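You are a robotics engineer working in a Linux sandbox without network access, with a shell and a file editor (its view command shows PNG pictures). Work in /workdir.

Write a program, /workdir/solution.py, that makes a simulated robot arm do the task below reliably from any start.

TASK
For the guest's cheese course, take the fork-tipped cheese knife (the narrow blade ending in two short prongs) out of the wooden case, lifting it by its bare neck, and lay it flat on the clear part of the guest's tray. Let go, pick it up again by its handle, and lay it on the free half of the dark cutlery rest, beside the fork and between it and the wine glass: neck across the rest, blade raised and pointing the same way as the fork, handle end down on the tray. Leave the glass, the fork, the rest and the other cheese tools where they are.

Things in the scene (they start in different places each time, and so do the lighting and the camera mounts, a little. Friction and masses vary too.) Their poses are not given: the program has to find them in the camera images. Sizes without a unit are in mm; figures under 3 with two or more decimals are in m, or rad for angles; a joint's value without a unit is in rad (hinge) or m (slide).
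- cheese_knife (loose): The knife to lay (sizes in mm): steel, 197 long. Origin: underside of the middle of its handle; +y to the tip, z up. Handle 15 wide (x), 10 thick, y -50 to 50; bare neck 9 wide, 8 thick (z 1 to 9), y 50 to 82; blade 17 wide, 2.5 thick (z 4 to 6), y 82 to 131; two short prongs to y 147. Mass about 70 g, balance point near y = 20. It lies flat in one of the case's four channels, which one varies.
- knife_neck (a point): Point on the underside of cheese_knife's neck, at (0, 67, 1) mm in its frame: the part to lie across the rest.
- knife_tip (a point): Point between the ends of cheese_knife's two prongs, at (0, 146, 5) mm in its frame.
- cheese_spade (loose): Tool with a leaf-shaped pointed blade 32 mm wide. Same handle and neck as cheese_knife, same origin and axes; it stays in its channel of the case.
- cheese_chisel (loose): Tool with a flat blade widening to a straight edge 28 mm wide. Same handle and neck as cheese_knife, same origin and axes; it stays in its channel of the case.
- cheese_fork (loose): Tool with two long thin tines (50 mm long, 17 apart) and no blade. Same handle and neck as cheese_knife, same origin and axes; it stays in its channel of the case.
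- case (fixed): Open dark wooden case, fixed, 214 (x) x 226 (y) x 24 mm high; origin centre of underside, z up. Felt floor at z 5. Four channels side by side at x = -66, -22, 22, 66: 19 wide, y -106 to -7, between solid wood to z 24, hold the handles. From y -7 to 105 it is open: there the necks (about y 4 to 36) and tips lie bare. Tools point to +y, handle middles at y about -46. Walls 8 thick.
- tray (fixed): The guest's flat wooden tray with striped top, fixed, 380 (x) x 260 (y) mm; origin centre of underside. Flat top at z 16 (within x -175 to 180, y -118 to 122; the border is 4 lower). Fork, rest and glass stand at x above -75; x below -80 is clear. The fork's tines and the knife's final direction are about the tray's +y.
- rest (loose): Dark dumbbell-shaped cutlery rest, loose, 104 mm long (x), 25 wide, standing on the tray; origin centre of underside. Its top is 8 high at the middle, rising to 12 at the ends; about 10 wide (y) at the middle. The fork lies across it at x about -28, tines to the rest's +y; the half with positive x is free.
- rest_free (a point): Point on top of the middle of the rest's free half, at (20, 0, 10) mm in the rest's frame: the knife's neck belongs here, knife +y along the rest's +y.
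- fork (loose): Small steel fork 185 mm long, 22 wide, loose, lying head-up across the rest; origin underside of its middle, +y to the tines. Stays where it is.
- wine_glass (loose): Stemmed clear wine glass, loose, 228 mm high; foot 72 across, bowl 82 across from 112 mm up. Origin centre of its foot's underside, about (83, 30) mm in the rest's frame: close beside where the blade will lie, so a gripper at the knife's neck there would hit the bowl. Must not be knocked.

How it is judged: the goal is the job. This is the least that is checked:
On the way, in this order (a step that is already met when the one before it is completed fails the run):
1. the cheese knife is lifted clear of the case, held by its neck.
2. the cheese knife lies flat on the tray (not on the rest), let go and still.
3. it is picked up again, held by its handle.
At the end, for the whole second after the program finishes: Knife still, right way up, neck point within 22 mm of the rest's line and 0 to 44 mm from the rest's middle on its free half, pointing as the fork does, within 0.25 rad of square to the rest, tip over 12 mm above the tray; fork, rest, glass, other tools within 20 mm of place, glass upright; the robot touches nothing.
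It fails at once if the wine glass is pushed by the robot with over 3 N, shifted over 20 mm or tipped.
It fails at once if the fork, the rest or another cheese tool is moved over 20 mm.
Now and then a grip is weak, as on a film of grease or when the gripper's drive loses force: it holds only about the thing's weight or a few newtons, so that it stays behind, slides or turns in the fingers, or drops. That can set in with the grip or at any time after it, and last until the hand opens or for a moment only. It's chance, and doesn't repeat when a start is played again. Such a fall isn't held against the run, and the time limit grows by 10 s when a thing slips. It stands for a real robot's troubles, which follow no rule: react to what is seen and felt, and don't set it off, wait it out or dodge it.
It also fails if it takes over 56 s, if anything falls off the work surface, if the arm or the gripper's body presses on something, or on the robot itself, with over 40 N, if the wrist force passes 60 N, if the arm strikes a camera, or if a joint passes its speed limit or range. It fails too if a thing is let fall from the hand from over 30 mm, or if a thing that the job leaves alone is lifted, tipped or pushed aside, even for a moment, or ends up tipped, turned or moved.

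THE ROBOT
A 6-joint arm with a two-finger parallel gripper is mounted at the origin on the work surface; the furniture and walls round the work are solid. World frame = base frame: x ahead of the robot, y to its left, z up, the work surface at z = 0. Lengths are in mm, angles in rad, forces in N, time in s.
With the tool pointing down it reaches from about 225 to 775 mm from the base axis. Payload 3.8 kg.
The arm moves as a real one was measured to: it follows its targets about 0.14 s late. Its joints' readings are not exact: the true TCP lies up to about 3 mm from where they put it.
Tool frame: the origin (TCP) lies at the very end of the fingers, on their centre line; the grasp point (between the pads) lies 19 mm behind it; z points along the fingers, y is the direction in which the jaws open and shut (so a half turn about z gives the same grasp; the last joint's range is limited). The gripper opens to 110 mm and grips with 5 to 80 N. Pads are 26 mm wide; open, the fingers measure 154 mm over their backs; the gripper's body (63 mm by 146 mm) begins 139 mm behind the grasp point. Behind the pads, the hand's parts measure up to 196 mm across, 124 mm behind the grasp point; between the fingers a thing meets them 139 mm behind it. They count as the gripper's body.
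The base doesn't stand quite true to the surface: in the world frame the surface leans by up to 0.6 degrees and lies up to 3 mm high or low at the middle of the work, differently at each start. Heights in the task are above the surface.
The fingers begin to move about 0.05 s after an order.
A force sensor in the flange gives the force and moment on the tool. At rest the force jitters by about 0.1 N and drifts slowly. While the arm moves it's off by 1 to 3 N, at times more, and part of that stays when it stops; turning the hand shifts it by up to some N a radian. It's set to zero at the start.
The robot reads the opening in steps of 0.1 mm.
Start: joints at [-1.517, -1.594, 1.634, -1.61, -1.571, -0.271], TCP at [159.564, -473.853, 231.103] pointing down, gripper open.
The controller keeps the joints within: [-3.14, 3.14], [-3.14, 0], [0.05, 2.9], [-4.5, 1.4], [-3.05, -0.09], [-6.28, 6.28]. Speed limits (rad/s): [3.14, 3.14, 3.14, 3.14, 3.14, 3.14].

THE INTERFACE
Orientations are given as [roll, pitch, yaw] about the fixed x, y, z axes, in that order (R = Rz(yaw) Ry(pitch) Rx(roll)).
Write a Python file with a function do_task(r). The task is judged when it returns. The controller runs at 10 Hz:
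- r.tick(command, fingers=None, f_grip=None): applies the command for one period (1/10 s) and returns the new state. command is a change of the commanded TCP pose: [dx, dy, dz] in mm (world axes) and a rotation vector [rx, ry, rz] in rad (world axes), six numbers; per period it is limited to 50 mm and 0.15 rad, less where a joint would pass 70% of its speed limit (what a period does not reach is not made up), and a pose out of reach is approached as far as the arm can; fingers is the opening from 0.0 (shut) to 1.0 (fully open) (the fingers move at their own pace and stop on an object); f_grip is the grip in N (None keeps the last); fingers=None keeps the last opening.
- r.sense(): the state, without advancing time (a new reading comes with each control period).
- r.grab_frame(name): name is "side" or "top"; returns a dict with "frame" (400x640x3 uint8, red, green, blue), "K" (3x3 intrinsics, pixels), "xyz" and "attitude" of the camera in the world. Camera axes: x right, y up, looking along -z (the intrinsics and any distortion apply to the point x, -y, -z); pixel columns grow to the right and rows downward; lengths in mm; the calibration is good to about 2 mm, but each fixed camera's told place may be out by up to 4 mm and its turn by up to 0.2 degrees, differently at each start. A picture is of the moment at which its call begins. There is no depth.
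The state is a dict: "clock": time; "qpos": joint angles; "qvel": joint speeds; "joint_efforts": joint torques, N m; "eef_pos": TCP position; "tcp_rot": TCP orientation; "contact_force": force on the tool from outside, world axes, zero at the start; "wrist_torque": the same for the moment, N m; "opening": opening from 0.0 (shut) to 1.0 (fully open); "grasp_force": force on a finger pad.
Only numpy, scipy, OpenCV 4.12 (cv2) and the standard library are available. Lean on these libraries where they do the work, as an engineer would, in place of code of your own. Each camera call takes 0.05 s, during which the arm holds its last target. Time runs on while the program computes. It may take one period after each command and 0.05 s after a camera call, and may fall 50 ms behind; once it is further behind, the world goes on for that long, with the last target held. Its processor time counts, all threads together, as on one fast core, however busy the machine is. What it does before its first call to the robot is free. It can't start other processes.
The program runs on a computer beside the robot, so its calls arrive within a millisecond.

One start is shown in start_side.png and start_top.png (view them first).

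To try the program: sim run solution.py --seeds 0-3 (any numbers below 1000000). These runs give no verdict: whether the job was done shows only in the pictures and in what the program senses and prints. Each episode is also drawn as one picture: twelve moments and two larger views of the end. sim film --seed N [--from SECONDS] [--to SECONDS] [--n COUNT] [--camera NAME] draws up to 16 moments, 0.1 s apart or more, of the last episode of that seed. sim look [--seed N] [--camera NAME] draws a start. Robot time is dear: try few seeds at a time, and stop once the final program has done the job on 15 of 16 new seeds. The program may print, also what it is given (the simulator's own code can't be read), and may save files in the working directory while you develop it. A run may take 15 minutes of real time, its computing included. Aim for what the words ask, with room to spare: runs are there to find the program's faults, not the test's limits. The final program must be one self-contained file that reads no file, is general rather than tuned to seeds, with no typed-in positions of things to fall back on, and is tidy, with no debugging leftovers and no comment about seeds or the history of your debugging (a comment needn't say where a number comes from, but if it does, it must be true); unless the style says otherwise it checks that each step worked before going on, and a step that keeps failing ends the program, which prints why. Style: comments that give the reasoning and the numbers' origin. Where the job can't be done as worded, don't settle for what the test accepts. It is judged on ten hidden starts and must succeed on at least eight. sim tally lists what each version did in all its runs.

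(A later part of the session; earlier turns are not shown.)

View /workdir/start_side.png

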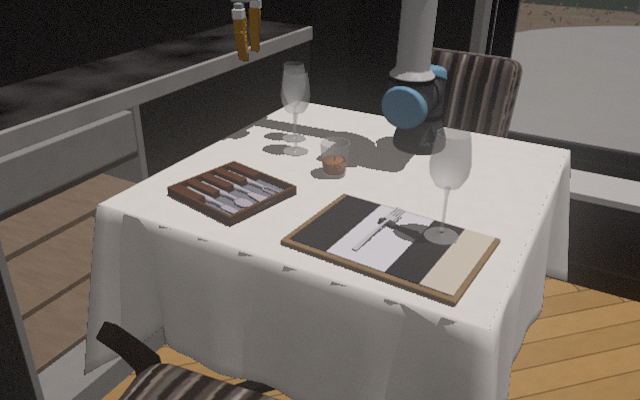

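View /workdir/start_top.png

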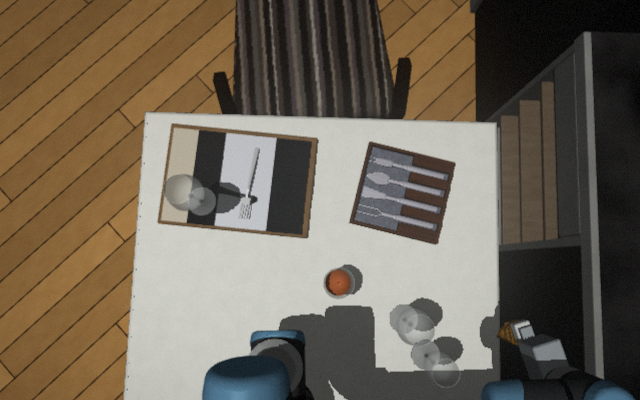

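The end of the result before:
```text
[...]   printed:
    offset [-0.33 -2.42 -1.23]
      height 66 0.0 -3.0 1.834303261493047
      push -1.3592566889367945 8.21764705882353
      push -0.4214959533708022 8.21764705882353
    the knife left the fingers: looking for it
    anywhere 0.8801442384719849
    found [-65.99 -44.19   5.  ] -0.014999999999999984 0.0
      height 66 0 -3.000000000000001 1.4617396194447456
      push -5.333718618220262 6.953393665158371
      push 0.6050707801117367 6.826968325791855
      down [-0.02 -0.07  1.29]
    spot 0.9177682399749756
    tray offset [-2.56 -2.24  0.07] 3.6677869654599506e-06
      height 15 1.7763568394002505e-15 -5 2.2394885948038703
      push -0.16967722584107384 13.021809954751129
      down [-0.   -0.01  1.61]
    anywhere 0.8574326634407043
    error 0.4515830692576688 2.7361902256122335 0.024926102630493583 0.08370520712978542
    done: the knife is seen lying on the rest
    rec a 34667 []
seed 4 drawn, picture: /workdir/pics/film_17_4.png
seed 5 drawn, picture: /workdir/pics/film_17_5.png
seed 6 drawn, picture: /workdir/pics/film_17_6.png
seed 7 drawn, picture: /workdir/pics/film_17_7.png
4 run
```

```bash
cd /workdir; cat > lg.py <<'E'
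import pickle,sys,numpy as np
np.set_printoptions(precision=2,suppress=True,linewidth=200)
L,S=pickle.load(open(f'd/{sys.argv[1]}.pkl','rb'))
for s in L:
    if float(sys.argv[2])<s['clock']<float(sys.argv[3]):
        y=s['tcp_rot'][2];Rm=np.array([[np.sin(y),np.cos(y),0],[-np.cos(y),np.sin(y),0],[0,0,1]])
        print('%.2f'%s['clock'],s['eef_pos'],'gap %.1f g %.1f'%(s['opening']*110,s['grasp_force']),s['contact_force']@Rm,(s['wrist_torque']@Rm*1000).round(0))
E
python3 lg.py a36084 3.5 11.5;python3 lg.py a36084 16.5 19.5; echo; python3 lg.py a34667 8 12; sim film --seed 4 --from 8.5 --to 11.5 --n 12
```

```text
3.58 [ 504.41 -323.2    34.07] gap 40.0 g 0.0 [0.4  2.53 0.62] [67. -7. -5.]
3.68 [ 504.42 -323.18   32.82] gap 40.0 g 0.0 [0.35 2.91 0.06] [ 88. -12.  26.]
3.78 [ 504.41 -323.19   31.54] gap 40.0 g 0.0 [-0.21  3.1   0.38] [83.  4. 36.]
3.88 [ 504.42 -323.19   30.25] gap 40.0 g 0.0 [-0.7   2.81  0.01] [75.  5. 16.]
3.98 [ 504.41 -323.18   28.95] gap 40.0 g 0.0 [-0.43  2.7   0.45] [82. 10. 11.]
4.08 [ 504.41 -323.18   27.65] gap 40.0 g 0.0 [-0.65  2.22  0.02] [69. -3. 11.]
4.18 [ 504.49 -323.29   26.54] gap 40.0 g 3.6 [-2.31  2.82  7.77] [400. 608. -14.]
4.28 [ 504.6  -323.39   26.24] gap 40.0 g 6.2 [-3.87  4.21 12.46] [ 849. 1367.    5.]
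4.38 [ 504.46 -323.25   27.4 ] gap 40.0 g 0.0 [-0.5   2.03 -0.45] [58. 20. 16.]
4.48 [ 504.6  -322.61   30.37] gap 34.1 g 0.0 [-0.56  1.34 -0.15] [-52.   8.  14.]
4.58 [ 505.57 -318.33   31.77] gap 30.5 g 0.0 [-0.75  1.98 -0.19] [-74.   2.  14.]
4.68 [ 507.52 -308.86   32.05] gap 30.1 g 0.0 [ 0.35  1.04 -0.96] [-75. -15.   7.]
4.78 [ 510.47 -295.29   32.14] gap 30.0 g 0.0 [-0.06  1.6   0.8 ] [97. -1. 10.]
4.88 [ 512.97 -283.54   32.2 ] gap 30.0 g 0.0 [-0.25  3.22  0.08] [195.   9.  12.]
4.98 [ 514.63 -276.6    31.07] gap 30.0 g 0.0 [-0.76  2.86  1.24] [192.  -6.   5.]
5.08 [ 514.93 -274.05   25.27] gap 30.0 g 0.0 [-0.7   3.72 -0.95] [133.  21.  20.]
5.18 [ 514.93 -273.41   22.5 ] gap 30.0 g 0.0 [-0.49  2.72 -0.38] [93.  6. 18.]
5.28 [ 514.94 -273.54   21.86] gap 30.0 g 0.0 [-0.38  2.3   0.52] [73. -6. 26.]
5.38 [ 514.82 -274.31   21.72] gap 30.0 g 0.0 [-0.67  2.71  0.16] [80.  2. 23.]
5.48 [ 514.59 -275.46   21.7 ] gap 30.0 g 0.0 [-0.17  2.86  0.29] [77. -1. 16.]
5.58 [ 514.32 -276.72   21.69] gap 30.0 g 0.0 [-0.18  3.09  0.23] [81. 15. 16.]
5.68 [ 514.05 -277.98   21.68] gap 30.0 g 0.0 [-0.59  2.99 -0.1 ] [93.  4. 17.]
5.78 [ 513.78 -279.24   21.67] gap 30.0 g 0.0 [-0.65  2.98 -0.33] [81. 35. 16.]
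5.88 [ 513.52 -280.52   21.69] gap 30.0 g 0.0 [-0.7   2.62  0.04] [73. 13. 20.]
5.98 [ 513.24 -281.8    21.68] gap 30.0 g 0.0 [-0.5   2.51  0.05] [69.  7. 16.]
6.08 [ 512.97 -283.06   21.68] gap 30.0 g 0.0 [-0.23  2.69 -0.48] [83. 10. 14.]
6.18 [ 512.7  -284.34   21.68] gap 30.0 g 0.0 [-0.1   2.37 -0.28] [66. -2. 15.]
6.28 [ 512.42 -285.6    21.67] gap 30.0 g 0.0 [-0.63  2.12  0.3 ] [53.  9. 24.]
6.38 [ 512.16 -286.88   21.68] gap 30.0 g 0.0 [-0.22  1.44  0.6 ] [36. 13. -4.]
6.48 [ 511.94 -287.84   21.61] gap 30.0 g 1.9 [-0.67  5.88  0.78] [1359.   43.   14.]
6.58 [ 511.9  -288.11   21.52] gap 30.0 g 3.2 [-1.02  8.17  2.15] [2144.  105.   15.]
6.68 [ 512.1  -287.3    21.58] gap 30.0 g 0.4 [-0.37  2.41  0.85] [254.   7.  16.]
6.78 [ 512.65 -284.61   21.53] gap 30.0 g 0.0 [-0.23  1.63  0.18] [-32. -15.  -4.]
6.88 [ 513.74 -279.43   21.34] gap 30.0 g 0.0 [ 0.28  2.31 -0.35] [ 96. -10.  20.]
6.98 [ 514.74 -275.62   20.38] gap 30.0 g 0.0 [0.61 2.2  0.69] [136. -33.   5.]
7.08 [ 514.93 -274.14   15.96] gap 30.0 g 0.0 [-0.2   2.16 -0.41] [80.  9. 13.]
7.18 [ 514.87 -273.73   13.8 ] gap 30.0 g 0.0 [ 0.51  2.42 -0.  ] [ 68. -31.   3.]
7.28 [ 514.95 -273.72   13.19] gap 30.0 g 0.0 [0.55 2.51 0.32] [ 71. -22.  10.]
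7.38 [ 514.97 -273.7    12.33] gap 30.0 g 0.0 [0.23 2.79 0.09] [85. -9. 21.]
7.48 [ 514.97 -273.69   11.25] gap 30.0 g 0.0 [-0.41  2.17  0.1 ] [61. 19.  9.]
7.58 [ 514.97 -273.7    10.13] gap 30.0 g 0.0 [-0.65  2.47 -0.49] [65.  1. 23.]
7.68 [ 514.95 -273.68    8.97] gap 30.0 g 0.0 [-0.41  2.1  -0.68] [66. 20. 27.]
7.78 [ 515.02 -273.75    7.93] gap 30.0 g 2.1 [-0.79  3.01  3.4 ] [222. 274.  16.]
7.88 [ 515.14 -273.85    7.5 ] gap 30.0 g 3.8 [-1.33  3.84  6.96] [432. 681.  27.]
7.98 [ 515.06 -273.78    8.11] gap 30.0 g 1.0 [-0.81  3.77  1.49] [237. 287.  30.]
8.08 [ 515.03 -273.76    8.92] gap 30.0 g 0.0 [ 0.02  3.06 -0.54] [112.  -2.  32.]
8.18 [ 515.05 -273.78    9.3 ] gap 30.0 g 0.0 [ 0.08  3.07 -0.75] [88. -0. 11.]
8.28 [ 515.01 -273.76    9.37] gap 30.0 g 0.0 [-0.03  3.31 -0.52] [98.  1. 28.]
8.38 [ 515.01 -273.74    9.39] gap 21.0 g 0.0 [ 0.32  3.29 -0.8 ] [104.  -1.  31.]
8.48 [ 515.18 -273.81    9.47] gap 7.2 g 10.0 [ 1.08  2.86 -1.38] [  30. -501.   80.]
8.58 [ 515.19 -273.8     9.46] gap 7.2 g 10.0 [ 1.31  3.02 -1.25] [  37. -504.   62.]
8.68 [ 515.18 -273.81    9.46] gap 7.2 g 10.0 [ 1.31  3.01 -1.13] [   7. -511.   76.]
8.78 [ 515.38 -273.86    9.55] gap 6.2 g 40.0 [ 2.84  2.59 -1.48] [  -36. -1058.   122.]
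8.88 [ 515.32 -273.85    9.54] gap 5.7 g 18.0 [ 1.58  2.96 -0.49] [  53. -613.   65.]
8.98 [ 515.15 -273.71   10.07] gap 6.7 g 11.3 [ 2.03  2.83 -2.2 ] [  92. -682.   69.]
9.08 [ 515.08 -273.64   14.19] gap 6.7 g 11.2 [ 1.69  2.17 -1.29] [  49. -684.   70.]
9.18 [ 515.1  -273.72   22.71] gap 6.4 g 11.2 [-0.1   2.67 -0.62] [  44. -425.   56.]
9.28 [ 515.13 -273.78   32.98] gap 6.2 g 11.2 [ 0.24  1.37 -1.97] [  16. -164.   14.]
9.38 [ 515.07 -273.79   43.63] gap 5.7 g 11.2 [-0.45  2.41 -0.55] [ 39. -16.  19.]
9.48 [ 515.13 -273.84   53.8 ] gap 1.8 g 27.2 [0.03 2.75 0.26] [105.  -7.  11.]
9.58 [ 515.01 -273.74   61.59] gap 0.8 g 28.2 [ 0.01  1.71 -1.16] [82.  9.  2.]
9.68 [ 514.85 -273.61   71.99] gap 0.6 g 28.3 [-0.47  2.06 -2.07] [89. 18. -2.]
9.78 [ 514.93 -273.68   90.43] gap 0.6 g 28.1 [-0.03  1.8  -2.49] [85.  8.  9.]
9.88 [ 515.27 -273.97  118.95] gap 0.6 g 28.1 [-1.42  1.58 -1.88] [89.  4. 30.]
9.98 [ 515.83 -274.44  156.87] gap 0.6 g 28.2 [-0.31  0.97 -0.99] [ 85. -14.   3.]
10.08 [ 516.19 -274.75  197.32] gap 0.6 g 28.6 [-1.4   2.17 -0.16] [86. -6. 26.]
10.18 [ 516.05 -274.63  231.54] gap 0.6 g 28.9 [-1.24  3.29  1.06] [121.  14.   8.]
10.28 [ 515.72 -274.34  256.03] gap 0.6 g 29.0 [-0.79  1.72  1.01] [67. 21.  5.]
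10.38 [ 514.35 -274.73  270.02] gap 0.6 g 29.0 [0.37 3.09 0.22] [ 227. -136.    2.]
10.48 [ 507.13 -278.41  274.51] gap 0.6 g 28.8 [ 0.52  3.35 -0.45] [ 294. -184.    7.]
10.58 [ 491.96 -287.01  275.65] gap 0.6 g 28.5 [ 1.15  2.95 -1.34] [ 276. -205.   15.]
10.68 [ 468.18 -300.76  276.02] gap 0.6 g 28.4 [ 0.24  2.97 -0.15] [ 281. -215.   22.]
10.78 [ 436.65 -318.96  276.18] gap 0.6 g 28.5 [ 0.97  1.53 -1.8 ] [136. -95.  23.]
10.88 [ 402.15 -338.63  276.26] gap 0.6 g 28.5 [-0.45  2.38 -0.78] [129. -27.  17.]
10.98 [ 366.9  -358.55  276.24] gap 0.6 g 28.5 [ 1.3   1.89 -0.61] [ 46. -33.  23.]
11.08 [ 331.49 -378.53  276.2 ] gap 0.6 g 28.5 [0.91 2.03 0.41] [ 65. -27.  21.]
11.18 [ 296.05 -398.49  276.15] gap 0.6 g 28.5 [ 0.17 -0.08 -1.23] [64. -7.  3.]
11.28 [ 260.63 -418.48  276.18] gap 0.6 g 28.5 [ 0.32  0.62 -0.36] [ 38. -25.  14.]
11.38 [ 226.16 -437.72  276.09] gap 0.6 g 28.6 [-1.31  2.06 -0.95] [  5. 170.  21.]
11.48 [ 197.42 -453.48  276.03] gap 0.6 g 28.6 [ 0.11  0.89 -2.53] [ -3. 262.  17.]
16.53 [ 514.58 -273.59   17.57] gap 30.0 g 0.0 [ 0.09  2.62 -0.31] [ 92. -14.  16.]
16.63 [ 514.52 -273.54   22.99] gap 30.0 g 0.0 [-0.15  2.33 -1.25] [66. 15. 24.]
16.73 [ 514.39 -273.45   32.53] gap 30.0 g 0.0 [-0.82  2.78 -2.02] [74. 30.  4.]
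16.83 [ 514.48 -273.53   50.61] gap 30.0 g 0.0 [-1.56  2.22 -1.13] [64. 25. 10.]
16.93 [ 514.82 -273.82   78.73] gap 30.0 g 0.0 [-0.21  2.51 -0.97] [47. 30.  4.]
17.03 [ 515.37 -274.28  116.17] gap 30.0 g 0.0 [ 1.35  2.88 -0.15] [79.  7.  3.]
17.13 [ 515.71 -274.57  157.26] gap 30.0 g 0.0 [-0.85  1.41 -0.09] [53. 24.  9.]
17.23 [ 515.85 -274.68  198.07] gap 30.0 g 0.0 [0.01 2.26 1.25] [66. -1. 30.]
17.33 [ 515.64 -274.51  232.06] gap 30.0 g 0.0 [-0.02  3.42  1.37] [82. -3.  3.]
17.43 [ 515.29 -274.21  256.32] gap 30.0 g 0.0 [-0.65  2.25  1.28] [63. 13. 12.]
17.53 [ 513.91 -274.61  270.17] gap 30.0 g 0.0 [-0.53  4.24  1.89] [234. -97.  -3.]
17.63 [ 506.7  -278.28  274.6 ] gap 30.0 g 0.0 [0.69 2.46 0.37] [ 239. -168.   -1.]
17.73 [ 491.56 -286.9   275.74] gap 30.0 g 0.0 [1.76 2.81 0.31] [ 222. -199.    6.]
17.83 [ 467.8  -300.66  276.09] gap 30.0 g 0.0 [0.33 2.23 0.81] [ 217. -207.   19.]
17.93 [ 436.34 -318.86  276.26] gap 30.0 g 0.0 [0.68 3.61 0.39] [118. -91.  21.]
18.03 [ 401.87 -338.55  276.32] gap 30.0 g 0.0 [0.28 1.2  1.29] [ 44. -14.  14.]
18.13 [ 366.66 -358.51  276.32] gap 30.0 g 0.0 [0.14 1.66 0.63] [51. -6. 11.]
18.23 [ 331.29 -378.49  276.27] gap 30.0 g 0.0 [ 1.86  0.73 -0.74] [ 50. -37.  17.]
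18.33 [ 295.89 -398.47  276.23] gap 30.0 g 0.0 [ 1.74  0.52 -1.87] [ 34. -50.  28.]
18.43 [ 260.5  -418.48  276.24] gap 30.0 g 0.0 [-0.    1.44  0.15] [ 45. -19.  15.]
18.53 [ 226.09 -437.72  276.15] gap 30.0 g 0.0 [ 0.66  0.04 -0.21] [-42. 138.  21.]
18.63 [ 197.39 -453.5   276.1 ] gap 30.0 g 0.0 [-0.48  0.85  0.48] [-44. 206.  15.]
18.73 [ 176.75 -464.69  276.05] gap 30.0 g 0.0 [-0.35 -0.17  0.56] [-47. 221.  17.]
18.83 [ 164.85 -471.08  276.01] gap 30.0 g 0.0 [-0.43  0.02  0.26] [-45. 231.  -0.]
19.08 [ 160.81 -473.18  276.04] gap 30.0 g 0.0 [-0.2  -0.55 -0.4 ] [-36. 187.   9.]
19.18 [ 167.64 -469.39  276.01] gap 30.0 g 0.0 [-0.73  0.42 -0.38] [-37. 232.  15.]
19.28 [ 182.79 -461.07  276.01] gap 30.0 g 0.0 [-1.08 -0.33 -0.44] [-52. 242.  12.]
19.38 [ 206.75 -447.97  276.03] gap 30.0 g 0.0 [-0.93 -0.04  0.02] [-72. 243.  13.]
19.48 [ 238.45 -430.5   276.08] gap 30.0 g 0.0 [-0.34  0.89 -0.14] [12. 69. 14.]

8.07 [ 456.47 -244.59    3.7 ] gap 30.0 g 4.6 [-1.3   0.05  9.35] [462. 727.   6.]
8.17 [ 456.58 -244.69    3.33] gap 30.0 g 6.0 [-3.02  0.63 11.54] [ 671. 1094.   14.]
8.27 [ 456.49 -244.6     4.15] gap 30.0 g 1.6 [-0.91 -1.04  2.8 ] [240. 452.   1.]
8.37 [ 456.48 -244.59    5.08] gap 30.0 g 0.0 [ 1.2  -1.8  -0.19] [-52. -35.  24.]
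8.47 [ 456.49 -244.6     5.48] gap 30.0 g 0.0 [ 0.92 -1.7  -0.11] [-45. -25.  17.]
8.57 [ 456.48 -244.59    5.58] gap 30.0 g 0.0 [ 0.73 -2.    0.28] [-52. -13.   2.]
8.67 [ 456.48 -244.59    5.6 ] gap 21.0 g 0.0 [ 0.77 -2.03  0.16] [-45. -12.   1.]
8.77 [ 456.25 -244.59    5.53] gap 7.3 g 10.0 [-0.84 -2.44  0.75] [-129.  594.  -53.]
8.87 [ 456.25 -244.59    5.54] gap 7.3 g 10.0 [-0.78 -1.99  0.66] [-105.  579.  -37.]
8.97 [ 456.31 -244.59    5.55] gap 8.2 g 3.6 [-0.28 -1.83  0.24] [-80. 406. -19.]
9.07 [ 456.25 -244.61    5.55] gap 8.2 g 3.2 [-0.05 -1.8   0.14] [-99. 281. -31.]
9.17 [ 456.01 -244.55    5.56] gap 8.2 g 3.2 [ 0.31 -1.61 -0.38] [-92. 165. -10.]
9.27 [ 455.91 -244.51    5.56] gap 8.2 g 3.2 [ 0.31 -1.74 -0.3 ] [-69. 124. -14.]
9.37 [ 455.88 -244.51    5.57] gap 8.2 g 3.2 [ 0.51 -1.76 -0.27] [-78. 118. -22.]
9.47 [ 455.88 -244.51    5.58] gap 8.2 g 3.2 [ 0.41 -1.81 -0.31] [-50. 114. -18.]
9.57 [ 455.87 -244.5     5.56] gap 8.2 g 3.2 [ 0.34 -1.72 -0.29] [-74. 111. -12.]
9.67 [ 455.77 -244.4     6.16] gap 8.2 g 3.2 [ 0.35 -1.95 -0.73] [-41.  77.   8.]
9.77 [ 455.74 -244.36   10.33] gap 7.5 g 3.2 [ 0.58 -1.52 -1.27] [-46.  22.   2.]
9.87 [ 455.88 -244.47   18.9 ] gap 1.4 g 0.0 [ 0.6  -0.62 -0.4 ] [-33.  -5.  18.]
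9.97 [ 455.99 -244.57   29.11] gap 0.5 g 0.0 [ 0.96 -1.4   0.26] [-38.  -7.   7.]
10.07 [ 455.89 -244.48   40.48] gap 0.5 g 0.0 [ 0.77 -1.66 -1.82] [-22. -17.   4.]
10.17 [ 455.92 -244.52   58.42] gap 0.5 g 0.0 [ 0.3  -1.47 -2.1 ] [-47.  -1.  11.]
10.27 [ 456.23 -244.8    85.67] gap 0.5 g 0.0 [ 0.71 -0.7  -1.51] [-35. -14.  -5.]
10.37 [ 456.75 -245.27  121.8 ] gap 0.5 g 0.0 [-0.87 -0.86 -0.91] [-23. -22.  -3.]
10.47 [ 457.05 -245.53  161.43] gap 0.5 g 0.0 [ 0.98 -1.44 -0.87] [-57.  -1.   6.]
10.57 [ 457.16 -245.64  200.76] gap 0.5 g 0.0 [ 0.13 -1.47  1.84] [-49. -16.  -3.]
10.67 [ 456.94 -245.44  233.54] gap 0.5 g 0.0 [ 0.17 -0.73  2.03] [-32. -14.   3.]
10.77 [ 456.61 -245.13  256.94] gap 0.5 g 0.0 [ 0.24 -1.59  2.2 ] [-37.   6.  12.]
10.87 [ 455.35 -245.68  270.33] gap 0.5 g 0.0 [ 1.17 -0.66  1.29] [ 108. -156.    6.]
10.97 [ 448.67 -250.49  274.71] gap 0.5 g 0.0 [ 2.02  0.65 -0.44] [ 157. -185.    8.]
11.07 [ 434.64 -261.4   275.75] gap 0.5 g 0.0 [1.96 0.86 0.24] [ 168. -194.    2.]
11.17 [ 412.72 -278.81  276.07] gap 0.5 g 0.0 [ 1.15  0.11 -0.27] [ 138. -220.   -8.]
11.27 [ 383.66 -301.81  276.18] gap 0.5 g 0.0 [ 0.05 -0.67  1.25] [ 24. -86.  10.]
11.37 [ 351.8  -326.75  276.2 ] gap 0.5 g 0.0 [ 0.05 -0.02 -0.71] [-22. -27.  16.]
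11.47 [ 319.22 -352.09  276.21] gap 0.5 g 0.0 [ 0.72 -0.44  0.23] [-21. -14.  12.]
11.57 [ 286.45 -377.5   276.19] gap 0.5 g 0.0 [-0.06 -1.26 -0.92] [-36. -29.  -9.]
11.67 [ 253.62 -402.92  276.15] gap 0.5 g 0.0 [-0.34 -0.54 -0.42] [-27.  -0. -12.]
11.77 [ 221.66 -427.47  276.16] gap 0.5 g 0.0 [-1.16 -1.69 -1.04] [-86. 157. -11.]
11.87 [ 194.89 -447.66  276.1 ] gap 0.5 g 0.0 [-2.32 -0.32 -0.24] [-91. 249.   4.]
11.97 [ 175.62 -462.02  276.02] gap 0.5 g 0.0 [ 0.1  -0.33  0.01] [-79. 233.   1.]
picture: /workdir/pics/part_0_4.png
```

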